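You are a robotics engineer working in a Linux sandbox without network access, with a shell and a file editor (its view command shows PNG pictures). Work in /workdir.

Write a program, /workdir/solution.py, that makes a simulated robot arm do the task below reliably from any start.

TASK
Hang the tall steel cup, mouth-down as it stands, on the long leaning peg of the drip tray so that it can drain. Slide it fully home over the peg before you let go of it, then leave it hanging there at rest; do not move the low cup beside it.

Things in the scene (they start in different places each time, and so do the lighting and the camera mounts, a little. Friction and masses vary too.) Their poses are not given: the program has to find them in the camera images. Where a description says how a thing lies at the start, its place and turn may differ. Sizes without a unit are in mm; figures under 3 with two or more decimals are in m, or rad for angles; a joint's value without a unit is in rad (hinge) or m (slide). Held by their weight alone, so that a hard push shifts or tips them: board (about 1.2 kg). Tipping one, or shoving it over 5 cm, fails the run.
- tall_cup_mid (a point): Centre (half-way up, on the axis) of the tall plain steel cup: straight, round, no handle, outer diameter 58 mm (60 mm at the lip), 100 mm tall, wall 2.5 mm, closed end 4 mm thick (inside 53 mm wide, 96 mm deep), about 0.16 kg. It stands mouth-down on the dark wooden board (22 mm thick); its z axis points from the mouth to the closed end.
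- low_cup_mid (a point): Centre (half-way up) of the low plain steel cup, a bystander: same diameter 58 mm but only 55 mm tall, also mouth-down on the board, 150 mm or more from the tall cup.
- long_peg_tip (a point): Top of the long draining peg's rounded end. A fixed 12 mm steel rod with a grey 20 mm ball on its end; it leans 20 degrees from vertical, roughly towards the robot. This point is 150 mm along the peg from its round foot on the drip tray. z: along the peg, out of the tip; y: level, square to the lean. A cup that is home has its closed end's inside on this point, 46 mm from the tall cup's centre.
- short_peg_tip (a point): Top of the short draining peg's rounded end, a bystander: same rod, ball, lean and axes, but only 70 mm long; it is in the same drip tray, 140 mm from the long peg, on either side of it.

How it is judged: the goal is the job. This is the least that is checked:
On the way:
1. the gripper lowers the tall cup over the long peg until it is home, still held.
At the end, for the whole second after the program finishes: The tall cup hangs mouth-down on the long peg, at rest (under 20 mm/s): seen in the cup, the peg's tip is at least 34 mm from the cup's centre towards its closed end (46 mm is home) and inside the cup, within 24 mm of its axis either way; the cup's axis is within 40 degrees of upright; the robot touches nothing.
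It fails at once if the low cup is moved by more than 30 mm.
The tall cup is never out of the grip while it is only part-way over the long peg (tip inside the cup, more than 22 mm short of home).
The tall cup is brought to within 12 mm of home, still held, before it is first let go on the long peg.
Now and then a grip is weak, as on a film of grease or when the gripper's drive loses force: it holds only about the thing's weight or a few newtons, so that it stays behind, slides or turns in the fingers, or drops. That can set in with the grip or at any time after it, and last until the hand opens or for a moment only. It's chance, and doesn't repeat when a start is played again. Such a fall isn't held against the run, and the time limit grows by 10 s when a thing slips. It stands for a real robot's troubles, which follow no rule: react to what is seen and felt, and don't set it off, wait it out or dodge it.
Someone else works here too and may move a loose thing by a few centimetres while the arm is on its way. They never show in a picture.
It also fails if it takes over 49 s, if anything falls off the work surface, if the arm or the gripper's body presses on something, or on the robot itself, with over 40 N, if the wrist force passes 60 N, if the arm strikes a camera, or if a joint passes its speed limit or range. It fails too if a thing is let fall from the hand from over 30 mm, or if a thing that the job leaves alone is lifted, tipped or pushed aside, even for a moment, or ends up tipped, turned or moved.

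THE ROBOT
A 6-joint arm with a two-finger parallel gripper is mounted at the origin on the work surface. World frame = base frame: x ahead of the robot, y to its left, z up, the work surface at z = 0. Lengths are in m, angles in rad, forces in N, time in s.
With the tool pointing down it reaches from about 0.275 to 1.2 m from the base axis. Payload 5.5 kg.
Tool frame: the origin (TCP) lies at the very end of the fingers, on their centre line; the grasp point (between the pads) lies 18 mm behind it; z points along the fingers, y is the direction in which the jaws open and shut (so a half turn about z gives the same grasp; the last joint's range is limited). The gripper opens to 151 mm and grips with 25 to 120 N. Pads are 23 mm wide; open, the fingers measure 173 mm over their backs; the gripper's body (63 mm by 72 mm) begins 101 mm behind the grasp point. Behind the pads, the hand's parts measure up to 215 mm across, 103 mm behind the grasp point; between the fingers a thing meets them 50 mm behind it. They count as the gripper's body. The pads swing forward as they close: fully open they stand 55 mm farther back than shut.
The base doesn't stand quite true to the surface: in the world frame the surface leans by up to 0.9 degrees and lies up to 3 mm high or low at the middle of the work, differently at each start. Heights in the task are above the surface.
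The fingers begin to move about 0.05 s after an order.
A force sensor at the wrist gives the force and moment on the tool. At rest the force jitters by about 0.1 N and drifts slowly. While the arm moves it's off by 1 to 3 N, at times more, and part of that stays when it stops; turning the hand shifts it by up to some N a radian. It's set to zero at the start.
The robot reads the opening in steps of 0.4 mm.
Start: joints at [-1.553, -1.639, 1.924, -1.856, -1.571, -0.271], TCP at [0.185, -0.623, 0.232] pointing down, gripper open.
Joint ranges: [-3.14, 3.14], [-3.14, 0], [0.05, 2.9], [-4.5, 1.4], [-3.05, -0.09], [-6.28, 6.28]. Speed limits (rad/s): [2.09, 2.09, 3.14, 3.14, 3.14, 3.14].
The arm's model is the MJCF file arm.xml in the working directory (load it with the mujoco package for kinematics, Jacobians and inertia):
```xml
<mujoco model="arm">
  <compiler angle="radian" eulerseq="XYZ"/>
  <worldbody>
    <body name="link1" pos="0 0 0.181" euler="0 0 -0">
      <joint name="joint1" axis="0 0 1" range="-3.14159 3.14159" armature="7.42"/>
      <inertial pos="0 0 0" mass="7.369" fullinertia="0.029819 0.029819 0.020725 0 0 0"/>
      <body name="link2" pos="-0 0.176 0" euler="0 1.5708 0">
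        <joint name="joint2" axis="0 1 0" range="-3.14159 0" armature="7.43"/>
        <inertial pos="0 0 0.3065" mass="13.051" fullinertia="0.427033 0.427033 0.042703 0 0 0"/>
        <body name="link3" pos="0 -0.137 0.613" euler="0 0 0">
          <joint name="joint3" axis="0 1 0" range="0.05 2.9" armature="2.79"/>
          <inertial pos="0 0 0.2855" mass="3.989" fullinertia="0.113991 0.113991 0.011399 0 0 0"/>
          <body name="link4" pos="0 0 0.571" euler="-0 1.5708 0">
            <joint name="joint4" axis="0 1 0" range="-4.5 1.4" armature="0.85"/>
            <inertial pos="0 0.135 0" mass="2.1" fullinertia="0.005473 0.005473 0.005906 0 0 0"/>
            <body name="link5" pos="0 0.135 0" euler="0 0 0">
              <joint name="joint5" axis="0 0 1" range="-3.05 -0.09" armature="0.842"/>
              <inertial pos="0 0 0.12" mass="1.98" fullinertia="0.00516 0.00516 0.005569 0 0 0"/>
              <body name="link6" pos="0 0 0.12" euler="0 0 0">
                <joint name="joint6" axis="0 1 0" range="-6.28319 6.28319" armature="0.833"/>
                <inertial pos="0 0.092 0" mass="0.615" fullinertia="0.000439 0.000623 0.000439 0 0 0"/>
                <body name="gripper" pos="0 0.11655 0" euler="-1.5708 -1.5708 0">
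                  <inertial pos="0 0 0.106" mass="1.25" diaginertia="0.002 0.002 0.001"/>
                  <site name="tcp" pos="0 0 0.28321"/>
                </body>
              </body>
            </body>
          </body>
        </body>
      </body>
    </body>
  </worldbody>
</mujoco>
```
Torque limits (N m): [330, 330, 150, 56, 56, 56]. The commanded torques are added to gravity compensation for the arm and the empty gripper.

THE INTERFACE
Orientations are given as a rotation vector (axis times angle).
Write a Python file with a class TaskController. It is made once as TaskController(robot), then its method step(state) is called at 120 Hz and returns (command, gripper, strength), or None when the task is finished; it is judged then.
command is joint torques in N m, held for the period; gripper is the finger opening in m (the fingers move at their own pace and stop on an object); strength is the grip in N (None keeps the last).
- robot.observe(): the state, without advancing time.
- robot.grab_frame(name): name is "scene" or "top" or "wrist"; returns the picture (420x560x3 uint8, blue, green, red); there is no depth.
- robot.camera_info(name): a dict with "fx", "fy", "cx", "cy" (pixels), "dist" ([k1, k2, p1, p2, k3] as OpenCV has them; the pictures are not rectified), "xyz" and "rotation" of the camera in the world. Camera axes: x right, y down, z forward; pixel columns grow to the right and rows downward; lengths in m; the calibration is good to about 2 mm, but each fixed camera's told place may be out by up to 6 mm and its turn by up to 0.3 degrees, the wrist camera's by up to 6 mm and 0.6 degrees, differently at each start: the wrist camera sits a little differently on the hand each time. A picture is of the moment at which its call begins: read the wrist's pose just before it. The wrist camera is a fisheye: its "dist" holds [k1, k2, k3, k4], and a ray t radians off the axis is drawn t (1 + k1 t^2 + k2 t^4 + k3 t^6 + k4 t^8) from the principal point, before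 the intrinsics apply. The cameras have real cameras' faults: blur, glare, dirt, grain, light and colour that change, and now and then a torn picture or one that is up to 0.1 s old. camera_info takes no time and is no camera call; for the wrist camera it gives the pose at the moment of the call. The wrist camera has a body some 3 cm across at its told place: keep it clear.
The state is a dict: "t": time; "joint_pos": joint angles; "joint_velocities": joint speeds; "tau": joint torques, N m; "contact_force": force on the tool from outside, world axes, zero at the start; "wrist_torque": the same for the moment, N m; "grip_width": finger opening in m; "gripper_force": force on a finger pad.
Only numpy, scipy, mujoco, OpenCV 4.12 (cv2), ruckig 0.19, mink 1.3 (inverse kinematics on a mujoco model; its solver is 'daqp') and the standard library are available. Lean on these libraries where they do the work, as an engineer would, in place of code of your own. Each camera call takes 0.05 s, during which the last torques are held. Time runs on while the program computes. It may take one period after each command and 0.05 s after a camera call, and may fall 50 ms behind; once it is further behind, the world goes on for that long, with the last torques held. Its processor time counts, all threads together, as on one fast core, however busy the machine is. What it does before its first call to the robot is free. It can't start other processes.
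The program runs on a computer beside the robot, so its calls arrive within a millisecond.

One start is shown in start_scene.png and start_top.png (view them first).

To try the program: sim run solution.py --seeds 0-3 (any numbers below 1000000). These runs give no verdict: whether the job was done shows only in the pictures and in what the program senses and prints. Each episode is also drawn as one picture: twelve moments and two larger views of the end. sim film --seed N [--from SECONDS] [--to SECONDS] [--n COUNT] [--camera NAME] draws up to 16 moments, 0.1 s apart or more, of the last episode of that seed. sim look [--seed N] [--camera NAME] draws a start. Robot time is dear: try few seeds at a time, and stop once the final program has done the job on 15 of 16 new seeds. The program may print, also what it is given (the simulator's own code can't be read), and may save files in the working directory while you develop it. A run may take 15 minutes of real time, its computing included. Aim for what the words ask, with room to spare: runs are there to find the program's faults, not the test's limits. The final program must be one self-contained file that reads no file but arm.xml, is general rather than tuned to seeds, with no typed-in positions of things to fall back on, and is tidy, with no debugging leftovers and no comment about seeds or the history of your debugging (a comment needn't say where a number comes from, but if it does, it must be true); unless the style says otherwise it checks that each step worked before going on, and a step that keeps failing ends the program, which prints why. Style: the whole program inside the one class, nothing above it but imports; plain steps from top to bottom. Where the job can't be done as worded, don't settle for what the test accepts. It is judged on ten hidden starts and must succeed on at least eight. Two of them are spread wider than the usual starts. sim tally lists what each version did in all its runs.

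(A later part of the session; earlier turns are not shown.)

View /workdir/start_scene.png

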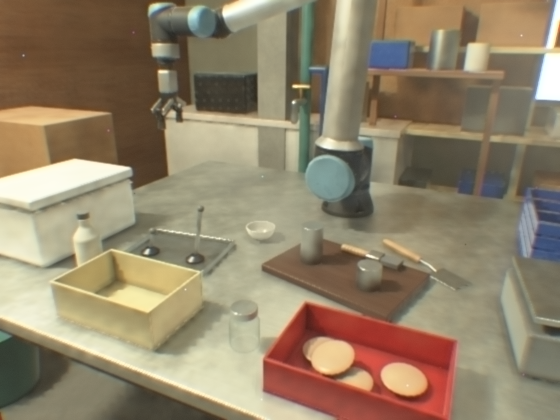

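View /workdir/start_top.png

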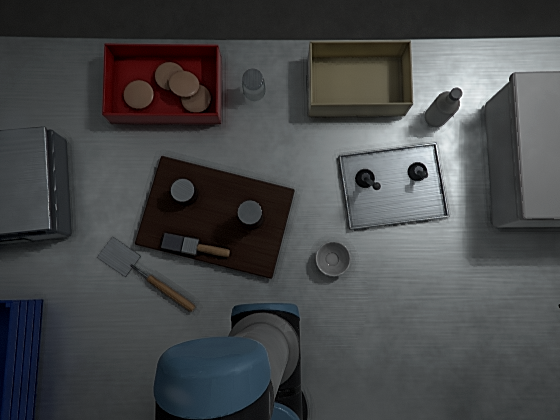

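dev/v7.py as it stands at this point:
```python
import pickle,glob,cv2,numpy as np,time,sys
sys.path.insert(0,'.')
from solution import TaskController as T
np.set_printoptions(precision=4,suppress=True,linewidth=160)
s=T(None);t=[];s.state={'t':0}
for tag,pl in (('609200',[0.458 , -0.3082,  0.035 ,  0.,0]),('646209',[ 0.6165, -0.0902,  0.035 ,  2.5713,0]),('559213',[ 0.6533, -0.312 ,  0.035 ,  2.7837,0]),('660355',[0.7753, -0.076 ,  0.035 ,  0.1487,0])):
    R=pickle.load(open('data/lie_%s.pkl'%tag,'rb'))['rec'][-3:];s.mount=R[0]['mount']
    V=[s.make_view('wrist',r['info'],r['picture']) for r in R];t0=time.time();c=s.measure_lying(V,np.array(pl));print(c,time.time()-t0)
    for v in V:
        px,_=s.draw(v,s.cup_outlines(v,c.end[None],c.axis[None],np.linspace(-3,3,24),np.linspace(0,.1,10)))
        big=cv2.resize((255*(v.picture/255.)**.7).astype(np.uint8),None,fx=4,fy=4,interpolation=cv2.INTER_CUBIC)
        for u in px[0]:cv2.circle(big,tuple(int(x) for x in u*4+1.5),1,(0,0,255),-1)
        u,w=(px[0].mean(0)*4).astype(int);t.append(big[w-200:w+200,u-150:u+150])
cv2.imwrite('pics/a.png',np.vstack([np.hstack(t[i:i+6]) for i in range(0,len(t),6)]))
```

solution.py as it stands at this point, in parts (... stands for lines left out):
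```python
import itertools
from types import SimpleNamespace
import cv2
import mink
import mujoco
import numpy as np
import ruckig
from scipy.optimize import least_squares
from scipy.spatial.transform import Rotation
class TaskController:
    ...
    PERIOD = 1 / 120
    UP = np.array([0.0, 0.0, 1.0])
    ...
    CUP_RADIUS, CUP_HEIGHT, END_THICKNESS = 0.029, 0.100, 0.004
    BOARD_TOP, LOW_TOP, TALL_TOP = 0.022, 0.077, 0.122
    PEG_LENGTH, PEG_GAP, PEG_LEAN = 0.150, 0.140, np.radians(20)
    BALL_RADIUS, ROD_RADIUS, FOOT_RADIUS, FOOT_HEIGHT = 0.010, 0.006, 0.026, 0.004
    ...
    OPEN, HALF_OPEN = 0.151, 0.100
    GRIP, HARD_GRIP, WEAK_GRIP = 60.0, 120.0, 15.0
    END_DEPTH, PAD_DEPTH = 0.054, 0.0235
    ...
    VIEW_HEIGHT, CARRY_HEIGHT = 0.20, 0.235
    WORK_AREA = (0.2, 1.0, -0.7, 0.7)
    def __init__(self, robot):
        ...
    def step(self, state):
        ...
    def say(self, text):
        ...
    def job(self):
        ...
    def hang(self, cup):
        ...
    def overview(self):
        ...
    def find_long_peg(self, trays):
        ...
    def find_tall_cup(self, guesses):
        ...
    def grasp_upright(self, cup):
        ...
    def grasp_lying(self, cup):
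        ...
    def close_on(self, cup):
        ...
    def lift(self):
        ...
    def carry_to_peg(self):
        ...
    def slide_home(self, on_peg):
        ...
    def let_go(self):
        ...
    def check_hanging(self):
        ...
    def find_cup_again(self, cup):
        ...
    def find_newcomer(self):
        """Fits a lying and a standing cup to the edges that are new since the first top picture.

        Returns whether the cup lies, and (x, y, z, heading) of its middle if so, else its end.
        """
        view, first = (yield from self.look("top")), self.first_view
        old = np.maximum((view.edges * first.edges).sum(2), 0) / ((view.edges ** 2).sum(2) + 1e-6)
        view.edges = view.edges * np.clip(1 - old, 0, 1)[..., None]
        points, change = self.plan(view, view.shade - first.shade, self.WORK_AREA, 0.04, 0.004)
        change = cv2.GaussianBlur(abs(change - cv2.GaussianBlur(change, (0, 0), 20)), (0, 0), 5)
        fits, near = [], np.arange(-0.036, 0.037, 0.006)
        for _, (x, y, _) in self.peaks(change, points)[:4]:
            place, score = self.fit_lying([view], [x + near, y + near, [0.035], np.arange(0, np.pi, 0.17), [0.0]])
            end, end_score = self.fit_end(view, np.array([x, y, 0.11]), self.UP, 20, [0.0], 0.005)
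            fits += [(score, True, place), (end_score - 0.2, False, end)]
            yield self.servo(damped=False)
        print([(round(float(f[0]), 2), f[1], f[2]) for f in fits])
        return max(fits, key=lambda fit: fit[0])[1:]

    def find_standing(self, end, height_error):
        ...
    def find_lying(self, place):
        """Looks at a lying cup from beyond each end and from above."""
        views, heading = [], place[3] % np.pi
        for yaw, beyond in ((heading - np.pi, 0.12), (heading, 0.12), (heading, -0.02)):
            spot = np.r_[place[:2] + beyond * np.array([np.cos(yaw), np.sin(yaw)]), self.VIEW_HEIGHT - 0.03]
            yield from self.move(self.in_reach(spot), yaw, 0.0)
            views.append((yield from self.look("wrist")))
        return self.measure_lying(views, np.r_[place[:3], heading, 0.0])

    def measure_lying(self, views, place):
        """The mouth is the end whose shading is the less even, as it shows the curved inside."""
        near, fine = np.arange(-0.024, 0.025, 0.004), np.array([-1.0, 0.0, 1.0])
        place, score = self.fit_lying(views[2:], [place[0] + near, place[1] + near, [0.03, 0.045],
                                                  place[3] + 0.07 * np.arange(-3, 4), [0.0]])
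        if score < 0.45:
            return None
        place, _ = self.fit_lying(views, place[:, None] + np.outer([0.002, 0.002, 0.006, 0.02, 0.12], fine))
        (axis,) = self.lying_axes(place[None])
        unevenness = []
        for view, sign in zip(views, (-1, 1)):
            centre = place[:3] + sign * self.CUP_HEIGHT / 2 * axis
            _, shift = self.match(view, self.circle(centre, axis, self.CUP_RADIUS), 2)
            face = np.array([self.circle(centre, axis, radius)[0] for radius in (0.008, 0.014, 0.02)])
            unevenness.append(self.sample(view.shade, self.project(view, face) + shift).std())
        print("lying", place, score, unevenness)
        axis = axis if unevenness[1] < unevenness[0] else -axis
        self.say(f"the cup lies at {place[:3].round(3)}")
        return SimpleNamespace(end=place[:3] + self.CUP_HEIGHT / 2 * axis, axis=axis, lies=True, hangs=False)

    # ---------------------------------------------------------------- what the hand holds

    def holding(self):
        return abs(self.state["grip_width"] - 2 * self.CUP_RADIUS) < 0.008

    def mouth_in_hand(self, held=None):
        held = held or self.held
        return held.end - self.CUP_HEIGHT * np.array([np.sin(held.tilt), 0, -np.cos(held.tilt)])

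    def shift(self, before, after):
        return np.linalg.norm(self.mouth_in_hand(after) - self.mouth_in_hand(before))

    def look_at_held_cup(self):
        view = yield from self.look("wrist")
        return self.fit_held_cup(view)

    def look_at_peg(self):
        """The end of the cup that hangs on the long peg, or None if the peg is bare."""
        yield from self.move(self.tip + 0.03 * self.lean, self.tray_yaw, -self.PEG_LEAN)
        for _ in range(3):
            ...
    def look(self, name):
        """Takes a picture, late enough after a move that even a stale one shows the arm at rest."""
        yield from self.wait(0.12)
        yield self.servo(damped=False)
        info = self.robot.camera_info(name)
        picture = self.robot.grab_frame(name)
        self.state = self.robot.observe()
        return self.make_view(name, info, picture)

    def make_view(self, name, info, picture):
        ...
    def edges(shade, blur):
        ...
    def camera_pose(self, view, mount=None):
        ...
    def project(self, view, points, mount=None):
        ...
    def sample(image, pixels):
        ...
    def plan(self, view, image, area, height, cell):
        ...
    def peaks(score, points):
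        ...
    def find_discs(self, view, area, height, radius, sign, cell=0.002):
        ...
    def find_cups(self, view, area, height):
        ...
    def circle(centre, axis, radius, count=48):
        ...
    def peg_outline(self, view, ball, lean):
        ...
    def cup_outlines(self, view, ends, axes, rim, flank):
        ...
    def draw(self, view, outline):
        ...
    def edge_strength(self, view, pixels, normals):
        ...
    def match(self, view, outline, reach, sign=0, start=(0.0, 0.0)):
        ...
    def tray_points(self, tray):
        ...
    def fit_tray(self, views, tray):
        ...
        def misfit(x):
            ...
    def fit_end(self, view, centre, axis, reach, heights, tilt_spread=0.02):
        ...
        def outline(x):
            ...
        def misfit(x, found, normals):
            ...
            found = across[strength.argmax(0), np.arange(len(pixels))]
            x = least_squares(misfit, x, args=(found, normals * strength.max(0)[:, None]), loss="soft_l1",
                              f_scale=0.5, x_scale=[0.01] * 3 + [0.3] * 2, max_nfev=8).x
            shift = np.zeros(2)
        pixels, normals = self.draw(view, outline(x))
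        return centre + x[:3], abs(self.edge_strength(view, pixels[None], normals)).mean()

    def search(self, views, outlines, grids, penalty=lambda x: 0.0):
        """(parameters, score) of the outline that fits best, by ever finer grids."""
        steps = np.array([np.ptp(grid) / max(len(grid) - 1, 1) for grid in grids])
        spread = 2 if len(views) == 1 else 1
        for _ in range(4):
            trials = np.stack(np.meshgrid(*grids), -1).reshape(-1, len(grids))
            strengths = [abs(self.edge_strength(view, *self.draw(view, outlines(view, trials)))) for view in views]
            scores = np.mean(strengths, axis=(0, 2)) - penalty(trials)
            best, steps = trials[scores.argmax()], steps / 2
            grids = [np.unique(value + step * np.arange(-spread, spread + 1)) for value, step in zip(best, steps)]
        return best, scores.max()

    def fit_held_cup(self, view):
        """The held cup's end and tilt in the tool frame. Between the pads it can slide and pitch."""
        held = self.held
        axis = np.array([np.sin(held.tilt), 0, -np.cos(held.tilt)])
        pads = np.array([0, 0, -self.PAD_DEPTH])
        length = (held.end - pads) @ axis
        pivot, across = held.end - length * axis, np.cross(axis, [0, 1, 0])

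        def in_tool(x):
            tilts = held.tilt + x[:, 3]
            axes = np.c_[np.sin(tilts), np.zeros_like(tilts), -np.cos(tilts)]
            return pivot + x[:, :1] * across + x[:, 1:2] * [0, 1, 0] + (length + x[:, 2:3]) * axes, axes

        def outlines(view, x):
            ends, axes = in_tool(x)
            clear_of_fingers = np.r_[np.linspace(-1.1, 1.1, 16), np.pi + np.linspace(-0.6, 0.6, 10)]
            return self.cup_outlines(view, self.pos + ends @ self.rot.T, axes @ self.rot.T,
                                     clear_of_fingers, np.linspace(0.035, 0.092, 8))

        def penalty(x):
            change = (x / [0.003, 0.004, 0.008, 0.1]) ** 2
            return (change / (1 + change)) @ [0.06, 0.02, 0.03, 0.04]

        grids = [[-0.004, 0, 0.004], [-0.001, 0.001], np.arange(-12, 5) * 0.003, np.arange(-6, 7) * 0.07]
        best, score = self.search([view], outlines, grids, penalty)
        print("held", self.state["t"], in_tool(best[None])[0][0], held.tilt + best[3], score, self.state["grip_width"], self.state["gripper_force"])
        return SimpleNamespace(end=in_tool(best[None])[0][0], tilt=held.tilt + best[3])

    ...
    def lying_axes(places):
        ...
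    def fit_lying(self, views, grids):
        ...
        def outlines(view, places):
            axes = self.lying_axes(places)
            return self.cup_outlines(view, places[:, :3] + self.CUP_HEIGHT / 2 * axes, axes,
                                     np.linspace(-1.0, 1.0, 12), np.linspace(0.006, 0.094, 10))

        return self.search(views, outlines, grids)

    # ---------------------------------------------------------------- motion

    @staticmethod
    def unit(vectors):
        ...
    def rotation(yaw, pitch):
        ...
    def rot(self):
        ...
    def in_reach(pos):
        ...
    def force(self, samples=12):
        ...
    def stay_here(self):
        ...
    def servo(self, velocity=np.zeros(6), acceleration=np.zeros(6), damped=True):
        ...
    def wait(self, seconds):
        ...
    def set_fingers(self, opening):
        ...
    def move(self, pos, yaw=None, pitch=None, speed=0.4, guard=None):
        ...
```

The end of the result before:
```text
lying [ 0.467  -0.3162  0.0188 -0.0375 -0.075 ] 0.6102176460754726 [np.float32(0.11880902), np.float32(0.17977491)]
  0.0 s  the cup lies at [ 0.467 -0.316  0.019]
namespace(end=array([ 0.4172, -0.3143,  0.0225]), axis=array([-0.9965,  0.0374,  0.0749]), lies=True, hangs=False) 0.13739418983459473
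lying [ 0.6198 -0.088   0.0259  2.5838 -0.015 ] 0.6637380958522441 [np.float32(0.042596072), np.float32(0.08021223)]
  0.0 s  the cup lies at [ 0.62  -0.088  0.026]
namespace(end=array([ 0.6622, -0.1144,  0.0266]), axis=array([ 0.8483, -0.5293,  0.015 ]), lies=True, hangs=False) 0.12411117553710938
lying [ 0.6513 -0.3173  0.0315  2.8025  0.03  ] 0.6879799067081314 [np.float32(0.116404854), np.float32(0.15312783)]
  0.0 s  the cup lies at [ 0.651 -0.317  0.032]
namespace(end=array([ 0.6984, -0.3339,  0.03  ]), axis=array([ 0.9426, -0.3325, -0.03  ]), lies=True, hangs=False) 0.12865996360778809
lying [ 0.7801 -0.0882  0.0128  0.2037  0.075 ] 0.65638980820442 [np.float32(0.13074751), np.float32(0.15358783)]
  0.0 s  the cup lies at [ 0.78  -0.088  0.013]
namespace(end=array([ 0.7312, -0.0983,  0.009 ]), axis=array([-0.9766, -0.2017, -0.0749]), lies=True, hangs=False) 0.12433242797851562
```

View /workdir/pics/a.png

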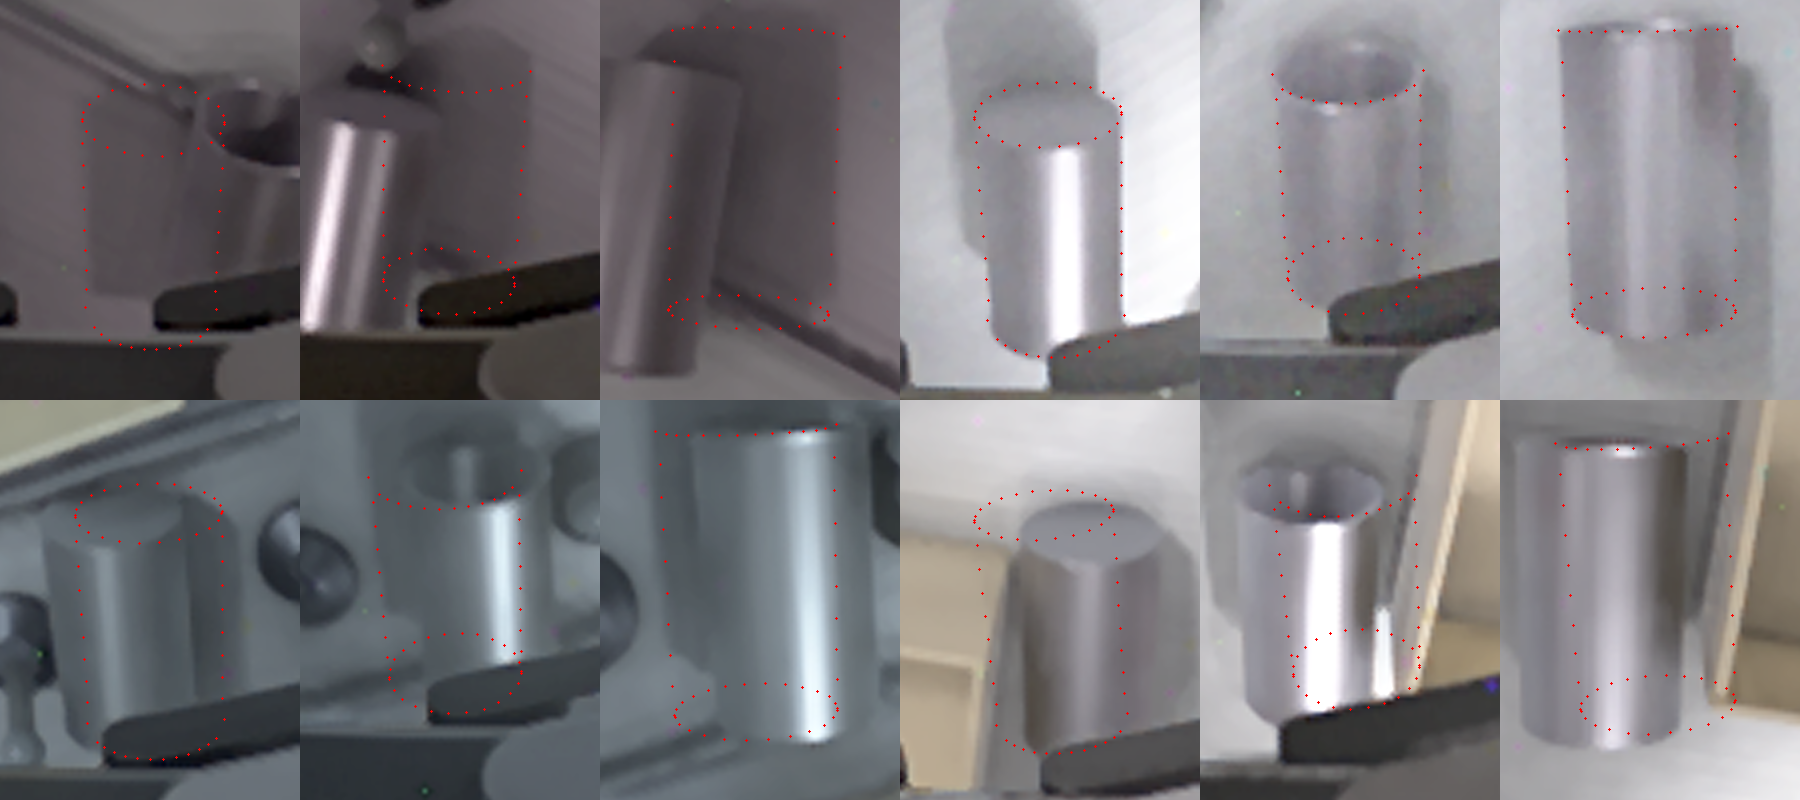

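```bash
cd /workdir; python - <<'E'
s=open('solution.py').read()
i=s.index('    def measure_lying');j=s.index('    # ---------------------------------------------------------------- what the hand')
s=s[:i]+'''    def measure_lying(self, views, place):
        """Places a lying cup by its two ends. The mouth is the less evenly shaded one: it shows the curved inside."""
        (axis,) = self.lying_axes(place[None])
        pixels, unevenness = [], []
        for view, sign in zip(views, (-1, 1)):
            centre = place[:3] + sign * self.CUP_HEIGHT / 2 * axis
            matches = [self.match(view, self.circle(centre, self.unit(axis + slope * self.UP), self.CUP_RADIUS), 30)
                       for slope in (-0.2, -0.1, 0.0, 0.1, 0.2)]
            score, shift = max(matches, key=lambda match: match[0])
            print(score, shift, [round(float(m[0]),2) for m in matches])
            if score < 0.35:
                return None
            face = np.array([self.circle(centre, axis, radius)[0] for radius in (0.007, 0.013, 0.019)])
            unevenness.append(self.sample(view.shade, self.project(view, face) + shift).std())
            pixels.append(self.project(view, centre) + shift)

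        def misfit(x):
            half = self.CUP_HEIGHT / 2 * self.lying_axes(x[None])[0]
            return np.r_[self.project(views[0], x[:3] - half) - pixels[0],
                         self.project(views[1], x[:3] + half) - pixels[1], x[4]]

        # The two sight lines leave the slope open; the view from above settles it.
        fits = []
        for slope in np.arange(-0.25, 0.26, 0.05):
            x = np.r_[least_squares(lambda x: misfit(np.r_[x, slope]), place[:4], max_nfev=6).x, slope]
            fits.append(self.fit_lying(views[2:], x[:, None]))
        print([round(float(f[1]),2) for f in fits])
        place, score = max(fits, key=lambda fit: fit[1])
        (axis,) = self.lying_axes(place[None])
        print("lying", place, score, unevenness)
        axis = axis if unevenness[1] < unevenness[0] else -axis
        self.say(f"the cup lies at {place[:3].round(3)}")
        return SimpleNamespace(end=place[:3] + self.CUP_HEIGHT / 2 * axis, axis=axis, lies=True, hangs=False)

'''+s[j:]
open('solution.py','w').write(s)
E
python dev/v7.py
```

View /workdir/pics/a.png

```text
0.7342750862345279 [25.25  3.25] [0.68, 0.73, 0.66, 0.6, 0.6]
0.6000689461305945 [-16.    -7.25] [0.59, 0.58, 0.6, 0.58, 0.6]
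[0.41, 0.4, 0.39, 0.37, 0.36, 0.35, 0.35, 0.35, 0.38, 0.4, 0.42]
lying [ 0.4731 -0.2752  0.0236 -0.1743  0.25  ] 0.42056059902223164 [np.float32(0.25431544), np.float32(0.3713628)]
  0.0 s  the cup lies at [ 0.473 -0.275  0.024]
namespace(end=array([ 0.4254, -0.2668,  0.0113]), axis=array([-0.9542,  0.168 , -0.2474]), lies=True, hangs=False) 0.05949854850769043
0.6034450317387844 [-1.75 -1.5 ] [0.51, 0.56, 0.54, 0.6, 0.53]
0.686798005485786 [ 1.   -4.75] [0.59, 0.67, 0.65, 0.68, 0.69]
[0.52, 0.53, 0.53, 0.53, 0.53, 0.53, 0.52, 0.5, 0.48, 0.47, 0.5]
lying [ 0.6181 -0.0889  0.0223  2.5904 -0.15  ] 0.5321010611621205 [np.float32(0.03957022), np.float32(0.09494365)]
  0.0 s  the cup lies at [ 0.618 -0.089  0.022]
namespace(end=array([ 0.6602, -0.1148,  0.0298]), axis=array([ 0.8423, -0.5178,  0.1494]), lies=True, hangs=False) 0.05443978309631348
0.6852507596719141 [-26.   -7.5] [0.67, 0.58, 0.6, 0.65, 0.69]
0.6530910878651545 [31.25  1.5 ] [0.55, 0.58, 0.63, 0.6, 0.65]
[0.49, 0.48, 0.47, 0.46, 0.45, 0.45, 0.43, 0.42, 0.43, 0.45, 0.46]
lying [ 0.6824 -0.2739  0.0212  2.6708 -0.25  ] 0.4896492190600824 [np.float32(0.20745978), np.float32(0.17086147)]
  0.0 s  the cup lies at [ 0.682 -0.274  0.021]
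namespace(end=array([ 0.6392, -0.2519,  0.0088]), axis=array([-0.8635,  0.4395, -0.2474]), lies=True, hangs=False) 0.05508279800415039
0.7070786047705003 [ 3.25 -1.5 ] [0.61, 0.65, 0.71, 0.65, 0.55]
0.693247435288427 [-2.5 -6. ] [0.56, 0.63, 0.62, 0.69, 0.69]
[0.56, 0.6, 0.62, 0.61, 0.57, 0.51, 0.46, 0.49, 0.52, 0.52, 0.51]
lying [ 0.775  -0.071   0.02    0.1503 -0.15  ] 0.62413760086396 [np.float32(0.05646675), np.float32(0.1610456)]
  0.0 s  the cup lies at [ 0.775 -0.071  0.02 ]
namespace(end=array([ 0.7261, -0.0784,  0.0275]), axis=array([-0.9776, -0.1481,  0.1494]), lies=True, hangs=False) 0.050521135330200195
```

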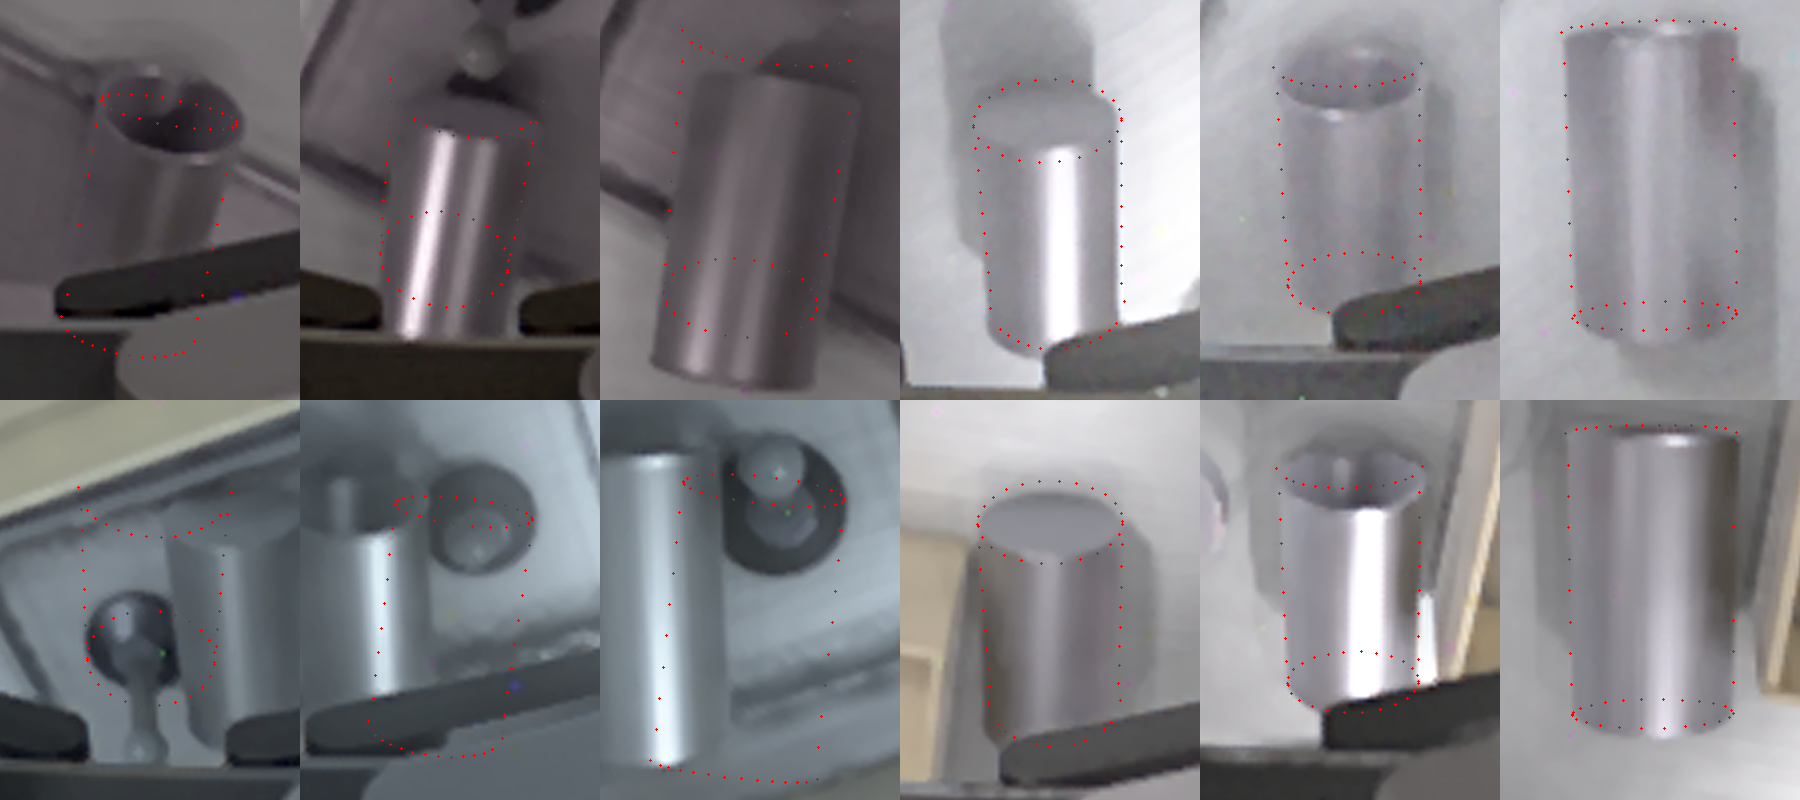

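```bash
cd /workdir; python - <<'E'
s=open('solution.py').read()
def rep(a,b):
    global s
    assert a in s,a
    s=s.replace(a,b)
i=s.index('    def measure_lying');j=s.index('    # ---------------------------------------------------------------- what the hand')
s=s[:i]+'''    def measure_lying(self, views, place):
        """Fits the cup to all three views, lying flat or with one end propped up."""
        fits, near = [], np.arange(-0.04, 0.041, 0.005)
        for height, slope in ((0.031, 0.0), (0.052, 0.0), (0.042, 0.2), (0.042, -0.2)):
            grids = [place[0] + near, place[1] + near, [height], place[3] + 0.08 * np.arange(-2, 3), [slope]]
            fits.append((yield from self.fit_lying(views, grids)))
        print(fits)
        place, _ = max(fits, key=lambda fit: fit[1])
        steps = np.outer([0.002, 0.002, 0.004, 0.02, 0.05], [-1, 0, 1])
        place, score = yield from self.fit_lying(views, place[:, None] + steps)
        if score < 0.45:
            return None

        # The mouth is the less evenly shaded end, as it shows the curved inside.
        (axis,), unevenness = self.lying_axes(place[None]), []
        for view, half in zip(views, (-self.CUP_HEIGHT / 2, self.CUP_HEIGHT / 2)):
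            face = np.array([self.circle(place[:3] + half * axis, axis, radius)[0] for radius in (0.007, 0.013, 0.019)])
            unevenness.append(self.sample(view.shade, self.project(view, face)).std())
        print("lying", place, score, unevenness)
        axis = axis if unevenness[1] < unevenness[0] else -axis
        self.say(f"the cup lies at {place[:3].round(3)}")
        return SimpleNamespace(end=place[:3] + self.CUP_HEIGHT / 2 * axis, axis=axis, lies=True, hangs=False)

'''+s[j:]
rep("        return self.measure_lying(views, np.r_[place[:3], heading, 0.0])","        return (yield from self.measure_lying(views, np.r_[place[:3], heading, 0.0]))")
rep('''            axes = self.lying_axes(places)
            return self.cup_outlines(view, places[:, :3] + self.CUP_HEIGHT / 2 * axes, axes,
                                     np.linspace(-1.0, 1.0, 12), np.linspace(0.006, 0.094, 10))

        return self.search(views, outlines, grids)
''','''            axes = self.lying_axes(places)
            beyond = axes[len(axes) // 2] @ (view.xyz - places[len(axes) // 2, :3])
            axes *= np.sign(beyond)
            rim = np.linspace(-3.0, 3.0, 24) if abs(beyond) > 0.12 else np.linspace(-1.2, 1.2, 12)
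            return self.cup_outlines(view, places[:, :3] + self.CUP_HEIGHT / 2 * axes, axes,
                                     rim, np.linspace(0.01, 0.09, 7))

        return (yield from self.search(views, outlines, grids))
''')
i=s.index('    def search');j=s.index('    def fit_held_cup')
s=s[:i]+'''    def search(self, views, outlines, grids, penalty=lambda x: 0.0):
        """(parameters, score) of the outline that fits best, by ever finer grids. Holds the arm meanwhile."""
        steps = np.array([np.ptp(grid) / max(len(grid) - 1, 1) for grid in grids])
        for _ in range(5):
            trials = np.stack(np.meshgrid(*grids), -1).reshape(-1, len(grids))
            scores = np.zeros(len(trials)) - penalty(trials)
            for view, first in itertools.product(views, range(0, len(trials), 170)):
                part = slice(first, first + 170)
                strength = self.edge_strength(view, *self.draw(view, outlines(view, trials[part])))
                scores[part] += abs(strength).mean(1) / len(views)
                yield self.servo()
            best, steps = trials[scores.argmax()], steps * 0.55
            grids = [np.unique(value + step * np.arange(-1, 2)) for value, step in zip(best, steps)]
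        return best, scores.max()

'''+s[j:]
rep("best, score = self.search([view]","best, score = yield from self.search([view]")
rep("        return self.fit_held_cup(view)","        return (yield from self.fit_held_cup(view))")
rep('''            place, score = self.fit_lying([view], [x + near, y + near, [0.035], np.arange(0, np.pi, 0.17), [0.0]])
''','''            grids = [x + near, y + near, [0.035], np.arange(0, np.pi, 0.17), [0.0]]
            place, score = yield from self.fit_lying([view], grids)
''')
rep('''            yield self.servo(damped=False)
        print([(round''','''        print([(round''')
open('solution.py','w').write(s)
s=open('dev/v7.py').read()
s=s.replace("s=T(None);","s=T(None);s.servo=lambda **k:None\ndef go(g):\n    try:\n        while 1:next(g)\n    except StopIteration as e:return e.value\n").replace("c=s.measure_lying(V,np.array(pl))","c=go(s.measure_lying(V,np.array(pl)))")
open('dev/v7.py','w').write(s)
E
python dev/v7.py
```

View /workdir/pics/a.png

```text
[(array([ 0.4588, -0.2771,  0.031 , -0.1907,  0.    ]), np.float64(0.5735205057121294)), (array([ 0.4619, -0.2777,  0.052 , -0.1709,  0.    ]), np.float64(0.490398292243732)), (array([ 0.4438, -0.3132,  0.042 , -0.16  ,  0.2   ]), np.float64(0.4589479197015634)), (array([ 0.4564, -0.2765,  0.042 , -0.1592, -0.2   ]), np.float64(0.5813016537842923))]
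lying [ 0.4538 -0.2762  0.0351 -0.1608 -0.2105] 0.6408579276849938 [np.float32(0.2951693), np.float32(0.019190008)]
  0.0 s  the cup lies at [ 0.454 -0.276  0.035]
namespace(end=array([ 0.502 , -0.284 ,  0.0247]), axis=array([ 0.9653, -0.1566, -0.209 ]), lies=True, hangs=False) 0.3455832004547119
[(array([ 0.618 , -0.0875,  0.031 ,  2.5713,  0.    ]), np.float64(0.5947447037655185)), (array([ 0.6173, -0.0828,  0.052 ,  2.5904,  0.    ]), np.float64(0.48200693096396663)), (array([ 0.6038, -0.0781,  0.042 ,  2.564 ,  0.2   ]), np.float64(0.472518352295761)), (array([ 0.6197, -0.0871,  0.042 ,  2.6279, -0.2   ]), np.float64(0.5486258104719839))]
lying [ 0.618  -0.0878  0.0282  2.5928  0.0161] 0.6160774453394755 [np.float32(0.041521527), np.float32(0.0832173)]
  0.0 s  the cup lies at [ 0.618 -0.088  0.028]
namespace(end=array([ 0.6607, -0.1138,  0.0274]), axis=array([ 0.853 , -0.5216, -0.0161]), lies=True, hangs=False) 0.3435089588165283
[(array([ 0.6518, -0.317 ,  0.031 ,  2.8028,  0.    ]), np.float64(0.5632388455173116)), (array([ 0.6483, -0.3193,  0.052 ,  2.7457,  0.    ]), np.float64(0.5230694347263956)), (array([ 0.6644, -0.2765,  0.042 ,  2.593 ,  0.2   ]), np.float64(0.5714620535503774)), (array([ 0.6525, -0.3212,  0.042 ,  2.7639, -0.2   ]), np.float64(0.5564621518828099))]
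lying [ 0.6643 -0.2768  0.0425  2.5903  0.2114] 0.5748991853240342 [np.float32(0.074175656), np.float32(0.21013004)]
  0.0 s  the cup lies at [ 0.664 -0.277  0.043]
namespace(end=array([ 0.706 , -0.3024,  0.0321]), axis=array([ 0.8329, -0.5121, -0.2098]), lies=True, hangs=False) 0.34579968452453613
[(array([ 0.7772, -0.0718,  0.031 ,  0.1289,  0.    ]), np.float64(0.598889654848196)), (array([ 0.7825, -0.0779,  0.052 ,  0.0489,  0.    ]), np.float64(0.5075012098942061)), (array([ 0.7798, -0.0798,  0.042 ,  0.0549,  0.2   ]), np.float64(0.4896286776776073)), (array([ 0.776 , -0.0715,  0.042 ,  0.1107, -0.2   ]), np.float64(0.5363272322017691))]
lying [ 0.7765 -0.0718  0.0248  0.1298  0.0105] 0.6379191177947723 [np.float32(0.058110278), np.float32(0.19597495)]
  0.0 s  the cup lies at [ 0.776 -0.072  0.025]
namespace(end=array([ 0.7269, -0.0783,  0.0243]), axis=array([-0.9915, -0.1294, -0.0105]), lies=True, hangs=False) 0.37249302864074707
```

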